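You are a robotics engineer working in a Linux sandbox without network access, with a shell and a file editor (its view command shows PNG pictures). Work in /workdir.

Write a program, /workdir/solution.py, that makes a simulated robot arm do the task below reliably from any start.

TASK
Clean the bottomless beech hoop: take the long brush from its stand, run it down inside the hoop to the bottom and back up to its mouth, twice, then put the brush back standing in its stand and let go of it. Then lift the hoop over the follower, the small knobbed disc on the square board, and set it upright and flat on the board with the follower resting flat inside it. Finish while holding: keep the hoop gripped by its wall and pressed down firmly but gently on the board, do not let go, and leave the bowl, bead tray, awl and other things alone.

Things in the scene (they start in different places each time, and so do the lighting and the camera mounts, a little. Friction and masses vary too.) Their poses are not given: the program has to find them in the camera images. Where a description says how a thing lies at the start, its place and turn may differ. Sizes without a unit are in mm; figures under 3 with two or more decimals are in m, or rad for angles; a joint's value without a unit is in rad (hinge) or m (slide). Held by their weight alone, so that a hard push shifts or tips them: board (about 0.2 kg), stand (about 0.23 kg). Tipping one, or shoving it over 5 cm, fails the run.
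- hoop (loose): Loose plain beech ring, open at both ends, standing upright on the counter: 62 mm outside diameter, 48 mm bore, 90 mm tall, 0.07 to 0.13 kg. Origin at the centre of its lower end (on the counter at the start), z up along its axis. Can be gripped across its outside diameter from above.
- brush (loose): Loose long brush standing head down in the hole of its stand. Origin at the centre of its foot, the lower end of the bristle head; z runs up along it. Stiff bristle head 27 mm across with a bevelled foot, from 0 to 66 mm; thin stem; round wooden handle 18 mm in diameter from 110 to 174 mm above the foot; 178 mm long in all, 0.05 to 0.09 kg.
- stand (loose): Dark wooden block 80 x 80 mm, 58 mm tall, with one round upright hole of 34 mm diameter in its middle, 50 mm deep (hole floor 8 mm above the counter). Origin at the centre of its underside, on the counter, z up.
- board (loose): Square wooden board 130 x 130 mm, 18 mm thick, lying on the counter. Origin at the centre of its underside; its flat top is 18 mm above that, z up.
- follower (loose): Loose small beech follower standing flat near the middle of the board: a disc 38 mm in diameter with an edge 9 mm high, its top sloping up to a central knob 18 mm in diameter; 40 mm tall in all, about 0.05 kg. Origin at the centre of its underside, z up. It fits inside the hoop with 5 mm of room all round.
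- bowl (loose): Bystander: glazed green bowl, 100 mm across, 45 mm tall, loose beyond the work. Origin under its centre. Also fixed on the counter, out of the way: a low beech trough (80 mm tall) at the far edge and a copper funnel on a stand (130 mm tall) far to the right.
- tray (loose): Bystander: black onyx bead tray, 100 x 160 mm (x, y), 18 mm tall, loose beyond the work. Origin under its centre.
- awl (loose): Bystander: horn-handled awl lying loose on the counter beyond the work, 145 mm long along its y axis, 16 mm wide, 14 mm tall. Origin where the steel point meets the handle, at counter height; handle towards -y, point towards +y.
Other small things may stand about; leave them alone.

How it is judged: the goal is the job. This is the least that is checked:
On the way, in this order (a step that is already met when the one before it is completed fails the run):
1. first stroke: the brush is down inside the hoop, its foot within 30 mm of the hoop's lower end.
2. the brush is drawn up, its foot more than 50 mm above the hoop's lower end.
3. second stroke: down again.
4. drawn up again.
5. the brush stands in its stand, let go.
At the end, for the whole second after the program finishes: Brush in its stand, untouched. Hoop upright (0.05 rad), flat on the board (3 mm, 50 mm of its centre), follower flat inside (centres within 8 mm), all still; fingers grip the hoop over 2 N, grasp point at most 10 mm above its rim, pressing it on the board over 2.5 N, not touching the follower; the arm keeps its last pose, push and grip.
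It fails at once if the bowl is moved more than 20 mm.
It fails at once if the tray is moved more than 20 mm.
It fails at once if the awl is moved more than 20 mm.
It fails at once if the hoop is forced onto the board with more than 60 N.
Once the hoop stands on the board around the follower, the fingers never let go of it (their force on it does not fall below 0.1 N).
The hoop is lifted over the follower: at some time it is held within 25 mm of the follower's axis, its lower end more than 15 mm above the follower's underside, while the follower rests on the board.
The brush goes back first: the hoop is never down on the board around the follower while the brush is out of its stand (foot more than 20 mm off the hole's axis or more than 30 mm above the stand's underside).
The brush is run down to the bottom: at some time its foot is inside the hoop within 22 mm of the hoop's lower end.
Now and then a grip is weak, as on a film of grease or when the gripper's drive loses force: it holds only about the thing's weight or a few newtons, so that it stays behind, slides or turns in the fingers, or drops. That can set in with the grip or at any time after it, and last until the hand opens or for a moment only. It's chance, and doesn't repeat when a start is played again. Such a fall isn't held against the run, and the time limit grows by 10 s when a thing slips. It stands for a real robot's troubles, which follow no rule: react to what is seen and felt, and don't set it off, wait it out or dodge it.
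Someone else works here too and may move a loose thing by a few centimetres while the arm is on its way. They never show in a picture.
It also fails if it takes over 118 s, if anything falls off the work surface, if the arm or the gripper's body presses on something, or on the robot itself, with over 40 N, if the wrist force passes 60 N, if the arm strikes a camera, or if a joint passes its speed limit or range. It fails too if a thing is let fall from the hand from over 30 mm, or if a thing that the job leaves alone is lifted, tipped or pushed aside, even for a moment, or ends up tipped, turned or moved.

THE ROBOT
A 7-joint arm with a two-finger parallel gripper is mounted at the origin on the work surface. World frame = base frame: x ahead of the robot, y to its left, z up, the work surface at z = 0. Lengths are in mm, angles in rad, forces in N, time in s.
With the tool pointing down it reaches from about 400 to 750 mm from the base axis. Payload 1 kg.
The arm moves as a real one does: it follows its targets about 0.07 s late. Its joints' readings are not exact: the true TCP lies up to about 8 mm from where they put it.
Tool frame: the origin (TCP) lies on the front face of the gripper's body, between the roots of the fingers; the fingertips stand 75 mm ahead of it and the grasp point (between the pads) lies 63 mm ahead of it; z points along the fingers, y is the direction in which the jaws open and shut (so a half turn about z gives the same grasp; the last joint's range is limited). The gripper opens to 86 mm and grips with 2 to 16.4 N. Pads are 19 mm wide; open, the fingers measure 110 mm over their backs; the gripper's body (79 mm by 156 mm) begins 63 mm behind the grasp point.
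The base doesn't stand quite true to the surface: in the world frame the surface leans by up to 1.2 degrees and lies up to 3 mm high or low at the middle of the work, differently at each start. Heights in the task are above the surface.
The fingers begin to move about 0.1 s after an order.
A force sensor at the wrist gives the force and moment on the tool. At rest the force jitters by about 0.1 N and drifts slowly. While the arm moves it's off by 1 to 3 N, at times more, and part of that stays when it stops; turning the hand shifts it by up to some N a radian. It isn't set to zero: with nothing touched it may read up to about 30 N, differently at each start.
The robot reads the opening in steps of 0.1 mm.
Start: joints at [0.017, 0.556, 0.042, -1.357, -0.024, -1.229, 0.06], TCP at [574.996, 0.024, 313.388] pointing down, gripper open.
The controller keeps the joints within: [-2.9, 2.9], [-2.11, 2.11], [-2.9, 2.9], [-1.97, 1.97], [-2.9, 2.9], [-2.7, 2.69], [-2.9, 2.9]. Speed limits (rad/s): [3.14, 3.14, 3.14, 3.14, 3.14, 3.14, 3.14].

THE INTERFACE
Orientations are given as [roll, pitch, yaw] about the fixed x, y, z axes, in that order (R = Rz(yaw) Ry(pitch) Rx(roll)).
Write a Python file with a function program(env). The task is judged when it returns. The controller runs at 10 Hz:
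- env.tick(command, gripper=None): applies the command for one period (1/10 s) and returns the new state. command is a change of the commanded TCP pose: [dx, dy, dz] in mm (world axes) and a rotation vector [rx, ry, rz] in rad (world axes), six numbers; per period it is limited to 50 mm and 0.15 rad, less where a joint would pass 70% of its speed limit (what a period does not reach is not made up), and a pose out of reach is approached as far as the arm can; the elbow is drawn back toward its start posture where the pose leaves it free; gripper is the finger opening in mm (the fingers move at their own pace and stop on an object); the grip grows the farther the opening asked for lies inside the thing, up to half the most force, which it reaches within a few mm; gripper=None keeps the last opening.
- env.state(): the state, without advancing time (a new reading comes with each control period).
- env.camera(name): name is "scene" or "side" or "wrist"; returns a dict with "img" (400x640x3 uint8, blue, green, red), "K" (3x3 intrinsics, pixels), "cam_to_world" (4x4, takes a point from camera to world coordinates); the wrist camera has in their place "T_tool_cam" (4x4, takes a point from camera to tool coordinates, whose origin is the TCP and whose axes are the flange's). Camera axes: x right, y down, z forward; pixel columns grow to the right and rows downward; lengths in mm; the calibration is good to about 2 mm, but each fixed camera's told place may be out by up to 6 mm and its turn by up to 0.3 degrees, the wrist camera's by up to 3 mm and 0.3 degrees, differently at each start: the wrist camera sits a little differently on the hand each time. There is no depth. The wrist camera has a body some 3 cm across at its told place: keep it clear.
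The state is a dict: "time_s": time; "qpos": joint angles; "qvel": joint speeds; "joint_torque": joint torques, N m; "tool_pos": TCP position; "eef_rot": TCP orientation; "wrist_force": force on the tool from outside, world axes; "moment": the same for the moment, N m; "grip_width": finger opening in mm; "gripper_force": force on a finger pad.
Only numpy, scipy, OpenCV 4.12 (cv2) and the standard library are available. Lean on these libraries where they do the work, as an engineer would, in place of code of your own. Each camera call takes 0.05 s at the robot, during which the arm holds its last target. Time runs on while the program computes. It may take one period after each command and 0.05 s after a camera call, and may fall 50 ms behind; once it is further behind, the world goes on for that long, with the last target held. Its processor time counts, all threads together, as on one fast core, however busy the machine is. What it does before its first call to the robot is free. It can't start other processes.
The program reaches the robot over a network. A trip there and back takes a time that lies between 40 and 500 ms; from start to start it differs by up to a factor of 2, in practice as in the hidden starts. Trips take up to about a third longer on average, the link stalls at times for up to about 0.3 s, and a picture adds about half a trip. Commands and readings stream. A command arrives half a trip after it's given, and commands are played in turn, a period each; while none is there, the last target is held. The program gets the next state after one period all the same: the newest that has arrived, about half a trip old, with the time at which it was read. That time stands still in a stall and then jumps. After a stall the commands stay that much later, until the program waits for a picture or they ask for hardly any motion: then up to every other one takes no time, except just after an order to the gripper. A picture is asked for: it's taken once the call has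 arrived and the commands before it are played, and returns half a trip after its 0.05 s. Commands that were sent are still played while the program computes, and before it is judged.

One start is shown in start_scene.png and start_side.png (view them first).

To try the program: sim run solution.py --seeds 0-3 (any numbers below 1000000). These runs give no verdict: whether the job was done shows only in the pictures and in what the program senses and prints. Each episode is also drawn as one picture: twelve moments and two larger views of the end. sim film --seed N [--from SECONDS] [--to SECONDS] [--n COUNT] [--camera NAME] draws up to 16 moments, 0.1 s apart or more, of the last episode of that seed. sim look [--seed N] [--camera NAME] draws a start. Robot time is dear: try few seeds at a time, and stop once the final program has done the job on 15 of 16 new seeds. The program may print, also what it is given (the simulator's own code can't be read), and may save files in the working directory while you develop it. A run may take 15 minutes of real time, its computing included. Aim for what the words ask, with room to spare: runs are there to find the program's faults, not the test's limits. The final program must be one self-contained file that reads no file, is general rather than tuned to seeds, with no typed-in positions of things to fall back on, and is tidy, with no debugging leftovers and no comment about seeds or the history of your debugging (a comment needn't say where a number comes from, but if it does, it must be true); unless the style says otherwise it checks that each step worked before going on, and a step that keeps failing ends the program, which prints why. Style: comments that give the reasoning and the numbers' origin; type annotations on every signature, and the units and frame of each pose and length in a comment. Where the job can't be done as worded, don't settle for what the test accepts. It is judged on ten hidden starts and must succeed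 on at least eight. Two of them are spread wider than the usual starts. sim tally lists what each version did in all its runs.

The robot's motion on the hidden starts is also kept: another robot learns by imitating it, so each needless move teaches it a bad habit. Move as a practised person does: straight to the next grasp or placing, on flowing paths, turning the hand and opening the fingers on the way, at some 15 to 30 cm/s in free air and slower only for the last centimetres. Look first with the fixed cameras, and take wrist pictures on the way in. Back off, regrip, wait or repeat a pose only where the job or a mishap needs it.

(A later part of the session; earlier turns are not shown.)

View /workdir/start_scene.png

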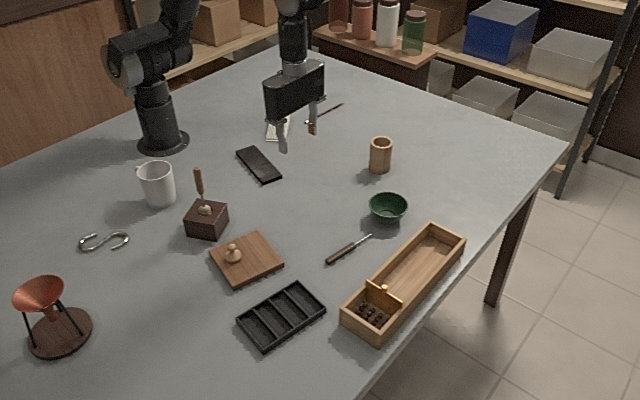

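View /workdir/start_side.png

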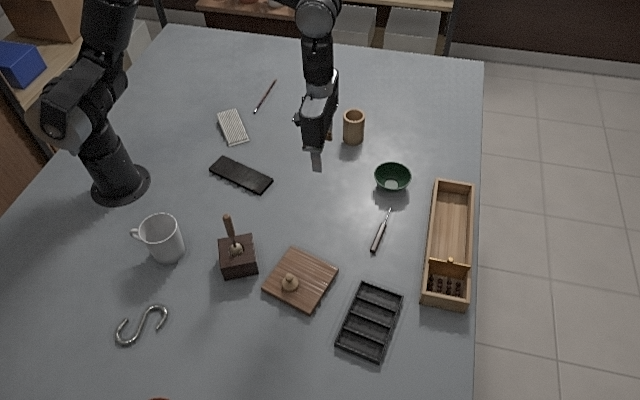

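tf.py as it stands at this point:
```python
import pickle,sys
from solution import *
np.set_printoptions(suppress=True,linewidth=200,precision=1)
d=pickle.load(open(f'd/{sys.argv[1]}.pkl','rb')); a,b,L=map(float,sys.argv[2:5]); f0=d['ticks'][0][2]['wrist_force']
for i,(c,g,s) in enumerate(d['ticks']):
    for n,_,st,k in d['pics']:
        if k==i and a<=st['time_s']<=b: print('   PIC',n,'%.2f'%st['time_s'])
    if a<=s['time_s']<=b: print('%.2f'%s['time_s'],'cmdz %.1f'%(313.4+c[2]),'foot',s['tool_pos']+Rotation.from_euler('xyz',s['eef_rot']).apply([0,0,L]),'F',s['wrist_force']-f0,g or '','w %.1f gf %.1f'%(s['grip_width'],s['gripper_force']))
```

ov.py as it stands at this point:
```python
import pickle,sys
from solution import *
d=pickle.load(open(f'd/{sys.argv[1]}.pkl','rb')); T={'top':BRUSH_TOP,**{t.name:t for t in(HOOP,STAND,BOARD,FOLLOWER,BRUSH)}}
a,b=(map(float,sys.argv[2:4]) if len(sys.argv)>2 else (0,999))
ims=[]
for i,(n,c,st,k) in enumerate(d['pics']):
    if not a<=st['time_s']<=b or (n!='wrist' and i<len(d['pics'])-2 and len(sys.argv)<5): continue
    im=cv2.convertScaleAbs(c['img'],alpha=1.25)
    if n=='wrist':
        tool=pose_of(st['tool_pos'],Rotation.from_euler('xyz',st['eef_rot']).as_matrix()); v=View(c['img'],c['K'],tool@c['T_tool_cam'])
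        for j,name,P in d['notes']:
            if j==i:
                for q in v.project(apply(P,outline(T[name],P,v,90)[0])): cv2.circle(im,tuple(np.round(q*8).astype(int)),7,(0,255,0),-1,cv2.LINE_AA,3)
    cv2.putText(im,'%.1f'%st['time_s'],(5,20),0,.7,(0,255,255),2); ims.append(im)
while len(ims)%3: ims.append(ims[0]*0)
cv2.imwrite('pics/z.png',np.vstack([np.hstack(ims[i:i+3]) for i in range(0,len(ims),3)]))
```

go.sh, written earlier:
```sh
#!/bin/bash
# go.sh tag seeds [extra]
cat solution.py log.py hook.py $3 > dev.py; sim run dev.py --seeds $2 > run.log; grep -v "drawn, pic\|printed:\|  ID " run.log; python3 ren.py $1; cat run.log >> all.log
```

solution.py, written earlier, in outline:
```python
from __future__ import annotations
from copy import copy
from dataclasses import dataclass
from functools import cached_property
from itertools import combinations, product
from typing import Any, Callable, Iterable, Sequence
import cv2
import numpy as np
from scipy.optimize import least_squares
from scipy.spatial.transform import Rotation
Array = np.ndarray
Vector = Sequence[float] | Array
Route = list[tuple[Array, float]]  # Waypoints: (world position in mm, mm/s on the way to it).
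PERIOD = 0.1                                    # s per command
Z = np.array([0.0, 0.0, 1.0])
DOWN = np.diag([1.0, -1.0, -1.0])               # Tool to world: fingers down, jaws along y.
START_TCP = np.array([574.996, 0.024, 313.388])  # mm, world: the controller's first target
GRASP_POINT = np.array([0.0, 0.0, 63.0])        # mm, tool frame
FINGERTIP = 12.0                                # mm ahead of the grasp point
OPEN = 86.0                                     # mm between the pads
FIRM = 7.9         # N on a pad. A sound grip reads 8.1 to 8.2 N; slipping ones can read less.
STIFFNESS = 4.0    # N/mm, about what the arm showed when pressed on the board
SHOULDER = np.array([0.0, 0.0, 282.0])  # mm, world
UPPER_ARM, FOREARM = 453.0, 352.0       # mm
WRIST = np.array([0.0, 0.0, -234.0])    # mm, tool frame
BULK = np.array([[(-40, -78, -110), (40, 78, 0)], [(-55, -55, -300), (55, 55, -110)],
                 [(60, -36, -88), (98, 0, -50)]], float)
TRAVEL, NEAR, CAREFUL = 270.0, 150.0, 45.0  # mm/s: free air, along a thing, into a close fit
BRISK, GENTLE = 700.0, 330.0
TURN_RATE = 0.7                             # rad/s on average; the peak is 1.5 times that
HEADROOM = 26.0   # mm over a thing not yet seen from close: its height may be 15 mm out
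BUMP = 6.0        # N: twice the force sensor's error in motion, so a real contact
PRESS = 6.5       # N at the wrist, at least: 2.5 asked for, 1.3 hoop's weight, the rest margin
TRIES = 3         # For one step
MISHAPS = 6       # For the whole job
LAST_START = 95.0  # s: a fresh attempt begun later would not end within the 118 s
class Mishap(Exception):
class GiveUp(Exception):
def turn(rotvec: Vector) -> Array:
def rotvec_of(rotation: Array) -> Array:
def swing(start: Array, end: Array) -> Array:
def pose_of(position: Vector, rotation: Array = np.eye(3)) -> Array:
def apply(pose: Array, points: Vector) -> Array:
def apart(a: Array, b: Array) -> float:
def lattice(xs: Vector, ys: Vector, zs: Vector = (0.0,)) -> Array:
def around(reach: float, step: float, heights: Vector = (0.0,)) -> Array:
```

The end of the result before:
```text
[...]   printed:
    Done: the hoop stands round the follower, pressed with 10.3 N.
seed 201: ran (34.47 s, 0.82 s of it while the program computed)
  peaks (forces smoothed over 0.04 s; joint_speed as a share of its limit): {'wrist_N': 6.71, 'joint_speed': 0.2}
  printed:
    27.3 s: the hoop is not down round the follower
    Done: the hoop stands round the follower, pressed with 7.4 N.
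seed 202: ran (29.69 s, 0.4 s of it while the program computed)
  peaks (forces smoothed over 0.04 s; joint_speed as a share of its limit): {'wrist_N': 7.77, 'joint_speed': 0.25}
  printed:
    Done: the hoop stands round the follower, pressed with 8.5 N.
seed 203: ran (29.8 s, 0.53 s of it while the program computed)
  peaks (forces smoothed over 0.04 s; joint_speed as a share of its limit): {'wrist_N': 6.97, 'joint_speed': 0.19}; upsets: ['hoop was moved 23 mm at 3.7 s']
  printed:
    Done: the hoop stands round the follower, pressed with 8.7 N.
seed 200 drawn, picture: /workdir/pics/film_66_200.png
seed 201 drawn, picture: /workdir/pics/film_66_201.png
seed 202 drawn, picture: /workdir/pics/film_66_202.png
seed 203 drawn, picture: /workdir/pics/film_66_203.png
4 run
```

```bash
cd /workdir && sim film --seed 201 --from 23.5 --to 29.5 --n 12 --camera wrist; sim film --seed 201 --from 23.5 --to 29.5 --n 12 --camera side
```

View /workdir/pics/film_66_201.png

```text
picture: /workdir/pics/part_0_201.png
picture: /workdir/pics/part_1_201.png
```

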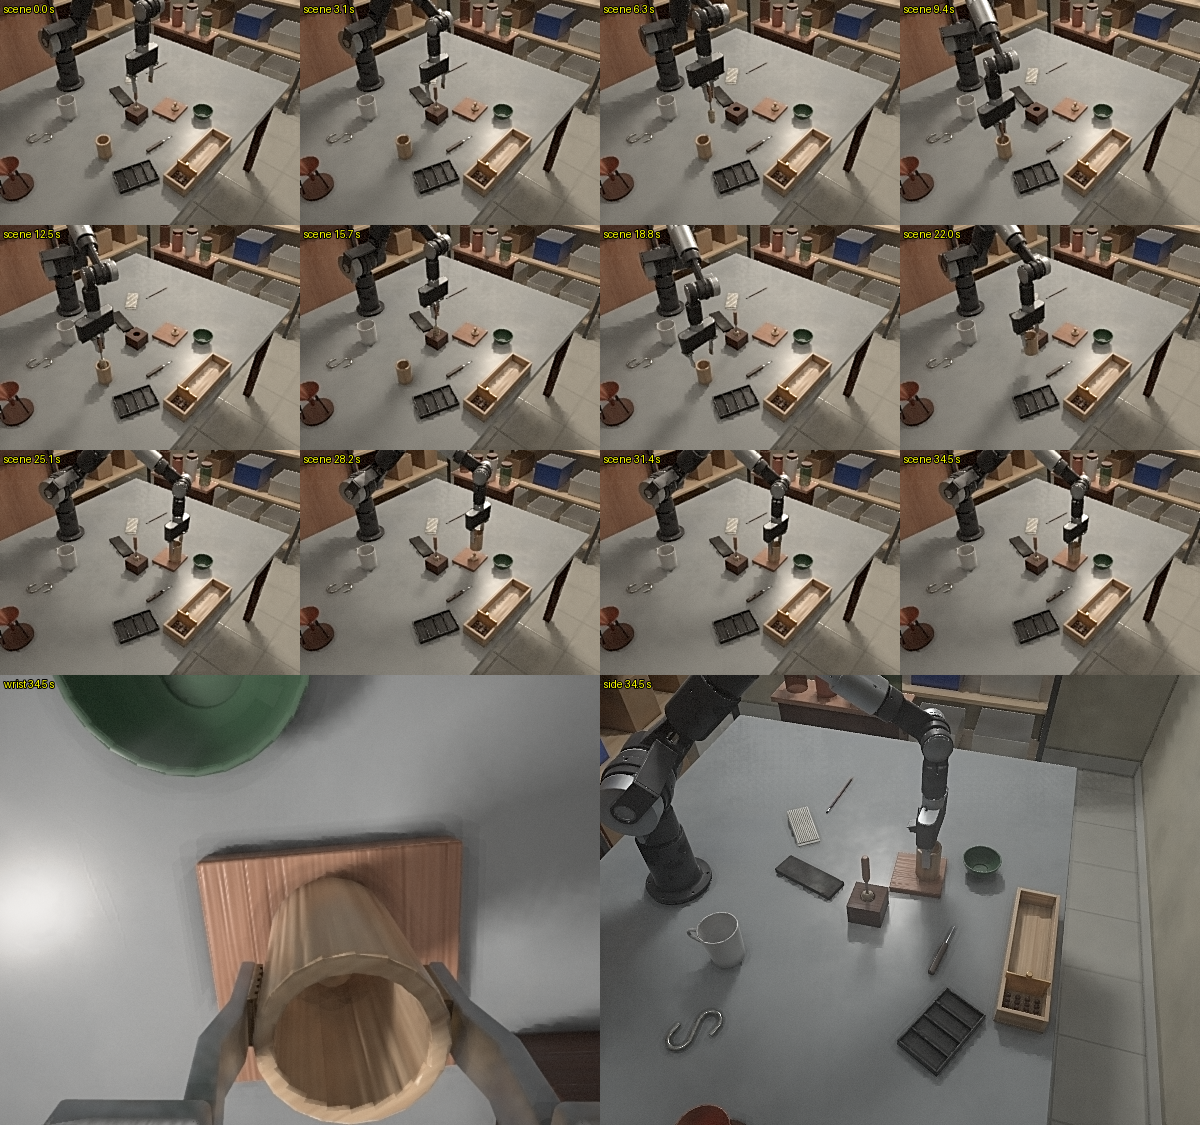

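View /workdir/pics/part_0_201.png

```bash
cd /workdir && ./go.sh r 201 | tail -14; python3 tf.py r201 23.5 28.5 129
```

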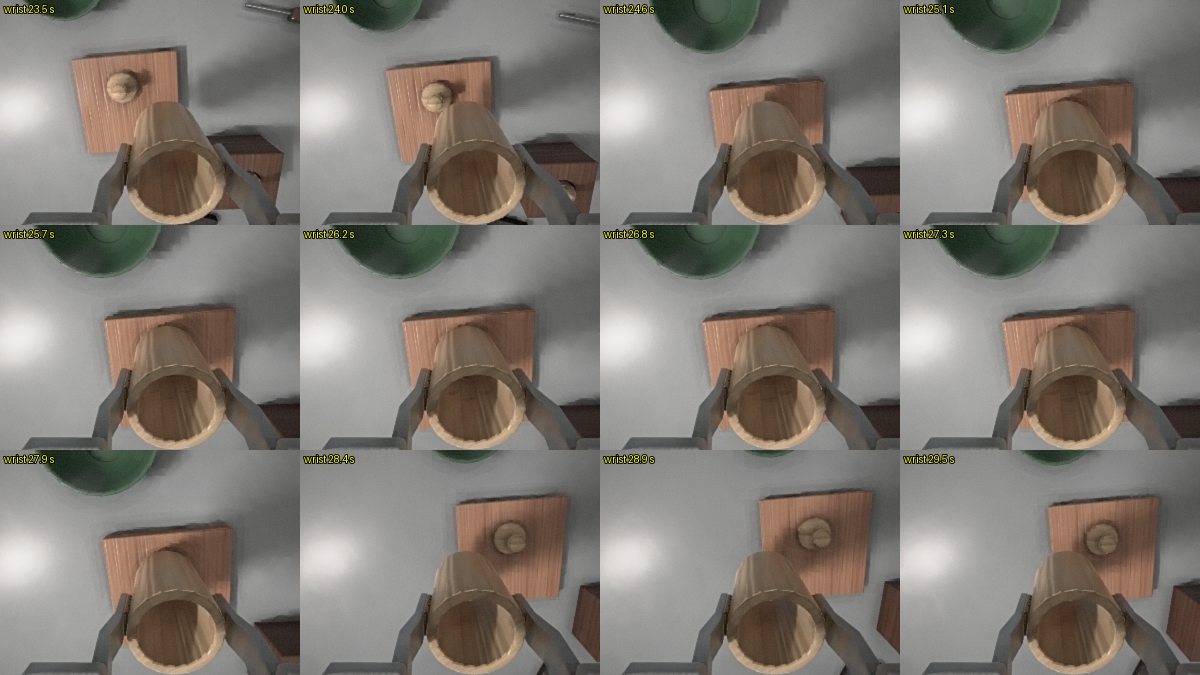

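```text
      23.1 hoop     q0.61 [567.7 146.1  74.8] [-2. -6.] tool [ -1.7  -1.1 130.1] [-1. -8.] err [ 0.5 -0.1 -0.1]
      23.1 board    q0.56 [577.9 189.6  -3.5] [  1. -14.] tool [  8.4 -43.5 209.1] [2. 0.] err [ 0.5 -0.1 -0.1]
      23.1 follower q0.63 [598.9 197.1  14.4] [ -8. -14.] tool [ 29.5 -51.2 191.3] [-6. -1.] err [ 0.5 -0.1 -0.1]
      27.6 hoop     q0.47 [600.2 198.7  11.8] [ -4. -28.] tool [ -1.5  -2.4 129.8] [-1.  5.] err [0.8 0.3 1.9]
      27.8 hoop     q0.55 [612.7 198.8  16.8] [-104.  -21.] tool [ 11.   -2.6 124.8] [-101.   -2.] err [0.8 0.3 1.9]
    27.6 s: the hoop is not down round the follower
      29.1 hoop     q0.56 [558.  253.5  67.7] [-34. -17.] tool [  1.9  -1.6 129.2] [-34.  -4.] err [ 0.2 -0.5 -0.1]
      29.2 hoop     q0.63 [554.1 254.1  66.8] [ -1. -26.] tool [ -2.   -2.2 130.2] [-0.  4.] err [ 0.2 -0.5 -0.1]
      29.2 board    q1.00 [573.7 189.2  -6.4] [ -6. -14.] tool [ 17.6  64.3 201.9] [-5. -7.] err [ 0.2 -0.5 -0.1]
      29.3 follower q0.69 [594.  193.5  11.4] [  4. -12.] tool [ 37.9  59.6 184.3] [  5. -10.] err [ 0.2 -0.5 -0.1]
      33.4 hoop     q0.53 [594.5 193.9  10.8] [ -1. -19.] tool [ -2.   -2.5 130.4] [2. 9.] err [0.3 0.1 1.8]
      33.4 hoop     q0.57 [594.2 194.   10.6] [  2. -20.] tool [ -2.3  -2.6 130.6] [ 4. 10.] err [0.3 0.1 1.8]
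    Done: the hoop stands round the follower, pressed with 6.9 N.
1 run
23.62 cmdz 201.1 foot [574.5 151.4  78.5] F [ 0.5  0.4 -1.1]  w 60.4 gf 8.2
23.71 cmdz 199.3 foot [578.4 157.3  76.5] F [-0.2 -0.5 -0.5]  w 60.4 gf 8.2
23.81 cmdz 196.2 foot [583.1 167.9  73.7] F [-0.8  0.8 -0.6]  w 60.4 gf 8.2
23.91 cmdz 191.1 foot [589.5 178.   71.7] F [0.5 1.  0.1]  w 60.4 gf 8.2
24.01 cmdz 183.7 foot [594.3 186.2  69.1] F [-0.9  0.5 -1.5]  w 60.4 gf 8.2
24.12 cmdz 174.9 foot [597.6 191.7  65. ] F [ 0.2  0.8 -1.7]  w 60.4 gf 8.2
24.21 cmdz 167.2 foot [598.6 193.8  59.6] F [-0.2  1.2 -0.6]  w 60.4 gf 8.2
24.31 cmdz 161.6 foot [600.5 195.5  52. ] F [ 0.6 -0.3 -0.6]  w 60.4 gf 8.2
24.41 cmdz 157.1 foot [604.  196.8  45.1] F [ 0.6  0.6 -0.8]  w 60.4 gf 8.2
24.52 cmdz 152.9 foot [602.  196.5  36.5] F [-0.2 -0.  -1.4]  w 60.4 gf 8.2
24.62 cmdz 149.5 foot [601.3 196.5  31. ] F [ 0.1  0.6 -0.4]  w 60.4 gf 8.2
24.72 cmdz 147.8 foot [601.4 196.5  26.9] F [ 0.6  0.1 -0.4]  w 60.4 gf 8.2
24.82 cmdz 147.4 foot [600.8 196.7  22.8] F [0.4 0.7 0.2]  w 60.4 gf 8.2
24.92 cmdz 147.4 foot [600.4 196.7  19.7] F [-0.2  0.2 -0.7]  w 60.4 gf 8.2
25.01 cmdz 147.0 foot [600.2 197.4  18.5] F [ 0.5 -0.  -0.6]  w 60.4 gf 8.2
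25.10 cmdz 145.9 foot [600.4 197.5  18.5] F [ 0.3  0.2 -0.7]  w 60.4 gf 8.2
25.21 cmdz 145.9 foot [600.6 197.1  18.5] F [ 0.3 -0.  -0.7]  w 60.4 gf 8.2
25.32 cmdz 145.8 foot [600.8 197.4  18.3] F [ 0.2  0.5 -0.2]  w 60.4 gf 8.2
25.40 cmdz 145.7 foot [600.3 196.8  16.9] F [ 0.1  0.3 -0.5]  w 60.4 gf 8.2
25.50 cmdz 144.5 foot [600.3 195.8  16.6] F [-0.3  0.1 -0.4]  w 60.4 gf 8.2
25.61 cmdz 144.0 foot [600.4 195.6  16.6] F [ 0.4 -0.3 -0.7]  w 60.4 gf 8.2
25.68 cmdz 144.0 foot [600.6 196.   16.5] F [ 0.7  0.4 -0.6]  w 60.4 gf 8.2
25.82 cmdz 143.8 foot [600.9 196.3  15.5] F [ 0.1  0.4 -0.1]  w 60.4 gf 8.2
25.88 cmdz 142.8 foot [600.3 196.   14.8] F [ 0.2  0.2 -0.9]  w 60.4 gf 8.2
26.01 cmdz 142.1 foot [600.6 196.1  14.9] F [-0.1  0.4 -0.6]  w 60.4 gf 8.2
26.12 cmdz 142.1 foot [600.7 195.9  14.7] F [-0.3  0.  -0.3]  w 60.4 gf 8.2
26.21 cmdz 142.1 foot [601.2 196.3  14.1] F [ 0.1  0.  -0.7]  w 60.4 gf 8.2
26.29 cmdz 141.4 foot [600.2 196.   13. ] F [ 0.1  0.5 -0.9]  w 60.4 gf 8.2
26.42 cmdz 140.3 foot [600.6 195.5  13. ] F [ 0.2  0.1 -0.1]  w 60.4 gf 8.2
26.51 cmdz 140.3 foot [600.7 195.3  12.8] F [ 0.4 -0.1 -0.8]  w 60.4 gf 8.2
26.61 cmdz 140.2 foot [601.2 196.2  12.7] F [ 0.5  0.6 -0.8]  w 60.4 gf 8.2
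26.72 cmdz 140.1 foot [601.6 196.2  12.6] F [-0.1  0.7  3.4]  w 60.4 gf 8.2
26.80 cmdz 139.8 foot [601.6 196.2  12.5] F [-0.3  0.2  4.2]  w 60.4 gf 8.2
26.92 cmdz 139.7 foot [601.6 196.2  12.5] F [-0.4  0.6  5.7]  w 60.4 gf 8.2
27.00 cmdz 139.6 foot [601.6 196.2  12.5] F [-0.7  0.7  6.7]  w 60.4 gf 8.2
27.12 cmdz 139.6 foot [601.7 196.2  12.5] F [-0.6  0.9  7.3]  w 60.4 gf 8.2
27.21 cmdz 139.6 foot [601.7 196.2  12.5] F [-0.7  0.8  6.9]  w 60.4 gf 8.2
27.30 cmdz 139.6 foot [601.8 196.2  12.5] F [-0.7  0.7  7.7]  w 60.4 gf 8.2
   PIC wrist 27.64
27.88 cmdz 144.3 foot [601.8 196.2  12.5] F [-0.7  0.8  7.6]  w 60.4 gf 8.2
27.94 cmdz 153.7 foot [601.8 196.2  12.5] F [-0.9  0.7  7.6]  w 60.4 gf 8.2
28.07 cmdz 167.3 foot [601.7 196.2  12.5] F [-0.6  0.8  7.2]  w 60.4 gf 8.2
28.18 cmdz 180.7 foot [598.5 195.7  12.5] F [ 2.8  1.1 -0.6]  w 60.4 gf 8.2
28.27 cmdz 190.2 foot [592.7 193.8  20.1] F [ 0.6  0.6 -3.5]  w 60.4 gf 8.2
28.38 cmdz 195.3 foot [594.5 196.3  39.3] F [ 1.2 -1.7 -1.9]  w 60.4 gf 8.2
28.48 cmdz 196.9 foot [590.2 207.5  54.9] F [ 1.4 -0.5 -1.2]  w 60.4 gf 8.2
```

```bash
cd /workdir && python3 ov.py r201 22 34; cat > t15.py <<'E'
import pickle,glob
from solution import *
np.set_printoptions(suppress=True,precision=2,linewidth=200)
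class E:
    def __init__(s,p): s.x=p; s.st=p[2]
    def state(s): return s.st
    def camera(s,n): return s.x[1]
for f in sorted(glob.glob('d/[bnri]*.pkl')):
    d=pickle.load(open(f,'rb')); held=None
    for i,p in enumerate(d['pics']):
        if p[0]!='wrist' or not(p[2]['gripper_force']>2 and p[2]['grip_width']>55): held=None if p[0]=='wrist' else held; continue
        a=Arm(E(p)); view=a.look('wrist'); tool=a.tool
        if held is None: held=pose_of((0,0,129),DOWN)
        tb=lambda A:[tool@pose_of(GRASP_POINT,turn((0,x,0)))@pose_of(-GRASP_POINT)@held for x in A]
        axis=(tool@held)[:3,2]; sw=around(6,1)@tool[:3,:3].T; out=[]
        for poses,sl in ((tb((-.02,0,.02)),(-3,0,3)),(tb(np.arange(-.9,.91,.04)),np.arange(-42,16,4))):
            sc,g=search(HOOP,poses,np.vstack([sw+axis*s for s in sl]),[view]); sh,P=refine(HOOP,g,view,5,.02); L=np.linalg.inv(tool)@P
            out.append((sc,sh,L))
        held=out[0][2]
        print(f,'%.1f'%p[2]['time_s'],*['| %.2f %.2f %s %4.0f'%(sc,sh,L[:3,3].round(0),L[0,2]*1000) for sc,sh,L in out],'gain %.2f'%(sum(out[1][:2])-sum(out[0][:2])))
E
python3 t15.py
```

View /workdir/pics/z.png

```text
d/b0.pkl 25.9 | 0.56 0.87 [ -0.   0. 130.]    1 | 0.57 0.86 [ -0.   0. 130.]    2 gain 0.01
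d/b0.pkl 28.9 | 0.48 0.77 [ -0.   1. 129.]    4 | 0.50 0.68 [ -5.  -0. 130.]   43 gain -0.08
d/b1.pkl 20.1 | 0.69 0.90 [  0.  -3. 129.]    1 | 0.69 0.88 [  0.  -3. 129.]    2 gain -0.02
d/b1.pkl 22.7 | 0.62 0.81 [ -0.  -3. 129.]    7 | 0.61 0.82 [ -0.  -3. 129.]    9 gain -0.01
d/b2.pkl 21.5 | 0.57 0.71 [ -0.  -1. 130.]    1 | 0.56 0.72 [ -0.  -1. 130.]    2 gain -0.00
d/b2.pkl 24.0 | 0.51 0.70 [ -1.  -1. 130.]    7 | 0.54 0.69 [ -1.  -2. 130.]    7 gain 0.02
d/b3.pkl 22.1 | 0.57 0.78 [ -0.  -1. 129.]   -9 | 0.51 0.78 [ -0.  -1. 129.]   -8 gain -0.07
d/b3.pkl 25.3 | 0.59 0.74 [ -1.  -1. 128.]    9 | 0.55 0.75 [ -2.  -1. 129.]    6 gain -0.03
d/b4.pkl 22.3 | 0.56 0.69 [  0.  -1. 128.]    1 | 0.57 0.66 [  0.  -1. 128.]    2 gain -0.03
d/b4.pkl 25.2 | 0.52 0.63 [ -1.  -0. 129.]    3 | 0.51 0.62 [ -1.  -0. 129.]    4 gain -0.02
d/b5.pkl 24.4 | 0.63 0.82 [ -1.  -1. 129.]    3 | 0.59 0.83 [ -1.  -1. 129.]    3 gain -0.03
d/b5.pkl 26.9 | 0.63 0.83 [ -1.  -1. 129.]   -1 | 0.57 0.81 [ -1.  -1. 129.]   -1 gain -0.08
d/b6.pkl 23.9 | 0.52 0.67 [ -1.  -1. 129.]    5 | 0.51 0.67 [ -1.  -1. 129.]   10 gain -0.01
d/b6.pkl 28.0 | 0.46 0.61 [ -1.   1. 129.]    9 | 0.47 0.63 [ -6.  -0. 130.]   58 gain 0.03
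d/b7.pkl 25.4 | 0.57 0.78 [ -1.  -2. 129.]   -1 | 0.56 0.79 [ -1.  -2. 129.]   -4 gain -0.00
d/b7.pkl 28.6 | 0.52 0.73 [ -2.  -2. 129.]    6 | 0.50 0.72 [ -2.  -2. 129.]    6 gain -0.03
d/b8.pkl 23.9 | 0.61 0.74 [  0.  -2. 130.]   -6 | 0.61 0.73 [ -0.  -2. 130.]   -3 gain -0.01
d/b8.pkl 27.3 | 0.51 0.70 [ -2.  -2. 131.]    7 | 0.53 0.69 [ -1.  -1. 131.]   -1 gain 0.01
d/i12.pkl 30.4 | 0.61 0.84 [ -2.  -1. 130.]   -0 | 0.60 0.84 [ -2.  -1. 130.]    0 gain -0.01
d/i12.pkl 34.2 | 0.52 0.75 [ -2.  -2. 130.]    6 | 0.52 0.75 [ -2.  -2. 130.]    7 gain -0.00
d/i14.pkl 30.4 | 0.56 0.73 [ -0.  -1. 129.]   -5 | 0.55 0.76 [ -1.  -1. 130.]   -1 gain 0.01
d/i14.pkl 34.8 | 0.56 0.69 [ -0.  -1. 130.]   -6 | 0.54 0.69 [ -0.  -1. 130.]   -6 gain -0.02
d/i2.pkl 32.5 | 0.58 0.77 [ -0.  -1. 129.]    1 | 0.54 0.77 [ -0.  -1. 129.]    2 gain -0.05
d/i2.pkl 36.0 | 0.51 0.67 [ -0.  -2. 128.]    6 | 0.52 0.65 [ -0.  -2. 128.]    6 gain -0.01
d/n100.pkl 24.0 | 0.38 0.67 [ -2.  -2. 130.]    8 | 0.43 0.56 [ -6.  -3. 131.]   52 gain -0.07
d/n100.pkl 26.0 | 0.54 0.73 [ -2.  -1. 131.]    8 | 0.50 0.77 [ -2.  -1. 130.]    7 gain -0.00
d/n100.pkl 29.3 | 0.45 0.64 [ -4.  -1. 131.]   31 | 0.47 0.62 [ -9.  -2. 131.]   71 gain -0.00
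d/n101.pkl 25.9 | 0.57 0.86 [ -1.  -1. 129.]   -0 | 0.53 0.83 [ -1.  -1. 130.]    2 gain -0.07
d/n101.pkl 29.3 | 0.44 0.67 [ -2.  -0. 130.]    8 | 0.46 0.69 [ -2.   0. 129.]    9 gain 0.03
d/n103.pkl 22.5 | 0.57 0.68 [ -0.  -0. 130.]    4 | 0.60 0.64 [ -0.  -1. 130.]    5 gain -0.00
d/n103.pkl 26.6 | 0.54 0.69 [ -2.   0. 130.]   26 | 0.52 0.69 [ -2.   0. 130.]   26 gain -0.03
d/n104.pkl 23.3 | 0.50 0.71 [ -1.  -2. 130.]    4 | 0.50 0.65 [ -1.  -3. 130.]    7 gain -0.06
d/n104.pkl 27.4 | 0.50 0.69 [ -0.  -1. 129.]   -1 | 0.49 0.70 [ -4.  -2. 130.]   34 gain -0.00
d/n105.pkl 25.8 | 0.56 0.77 [  1.   1. 129.]   -4 | 0.50 0.78 [  1.   1. 129.]   -4 gain -0.04
d/n105.pkl 29.6 | 0.42 0.61 [ -1.   1. 130.]   11 | 0.42 0.55 [ -3.   0. 130.]   28 gain -0.06
d/n106.pkl 25.8 | 0.64 0.75 [ -2.  -1. 130.]    4 | 0.63 0.73 [ -2.  -2. 130.]    6 gain -0.04
d/n106.pkl 28.6 | 0.61 0.67 [ -2.  -1. 130.]    2 | 0.58 0.68 [ -2.  -0. 130.]    2 gain -0.02
d/n107.pkl 28.7 | 0.54 0.83 [  2.  -1. 129.]   -4 | 0.57 0.75 [ -0.   1. 130.]    8 gain -0.06
d/n107.pkl 31.9 | 0.40 0.69 [  1.  -1. 129.]    4 | 0.46 0.61 [46.  5. 99.] -778 gain -0.02
d/r100.pkl 24.6 | 0.52 0.76 [ -1.  -2. 130.]    7 | 0.52 0.77 [ -1.  -2. 130.]    8 gain 0.01
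d/r100.pkl 28.1 | 0.45 0.69 [ -2.  -1. 130.]    8 | 0.45 0.69 [ -5.  -1. 131.]   40 gain -0.01
d/r102.pkl 24.0 | 0.58 0.84 [  0.  -2. 128.]    5 | 0.54 0.83 [  0.  -2. 128.]    4 gain -0.04
d/r102.pkl 27.5 | 0.42 0.69 [ -1.  -0. 129.]   14 | 0.44 0.64 [ -7.  -2. 130.]   68 gain -0.03
d/r105.pkl 29.4 | 0.49 0.77 [  0.   2. 127.]    7 | 0.47 0.75 [  0.   2. 127.]    6 gain -0.04
d/r105.pkl 33.4 | 0.38 0.61 [ -1.   2. 127.]   21 | 0.38 0.62 [ -0.   2. 127.]   20 gain 0.00
d/r107.pkl 27.2 | 0.57 0.85 [ -2.  -0. 130.]    5 | 0.56 0.67 [ -6.  -1. 131.]   40 gain -0.19
d/r107.pkl 30.4 | 0.45 0.67 [ -3.   2. 130.]   24 | 0.50 0.55 [ -9.   0. 130.]   72 gain -0.07
d/r201.pkl 23.1 | 0.44 0.64 [ -0.  -2. 129.]   -8 | 0.44 0.62 [ -2.  -1. 130.]    0 gain -0.02
d/r201.pkl 27.6 | 0.37 0.47 [ -2.  -2. 130.]   -0 | 0.41 0.51 [  7.  -4. 127.]  -71 gain 0.09
d/r201.pkl 29.1 | 0.52 0.63 [ -2.  -2. 130.]    1 | 0.47 0.64 [ -2.  -2. 130.]    1 gain -0.04
d/r201.pkl 33.4 | 0.42 0.53 [ -2.  -3. 130.]    1 | 0.40 0.59 [ -2.  -3. 130.]   11 gain 0.05
```

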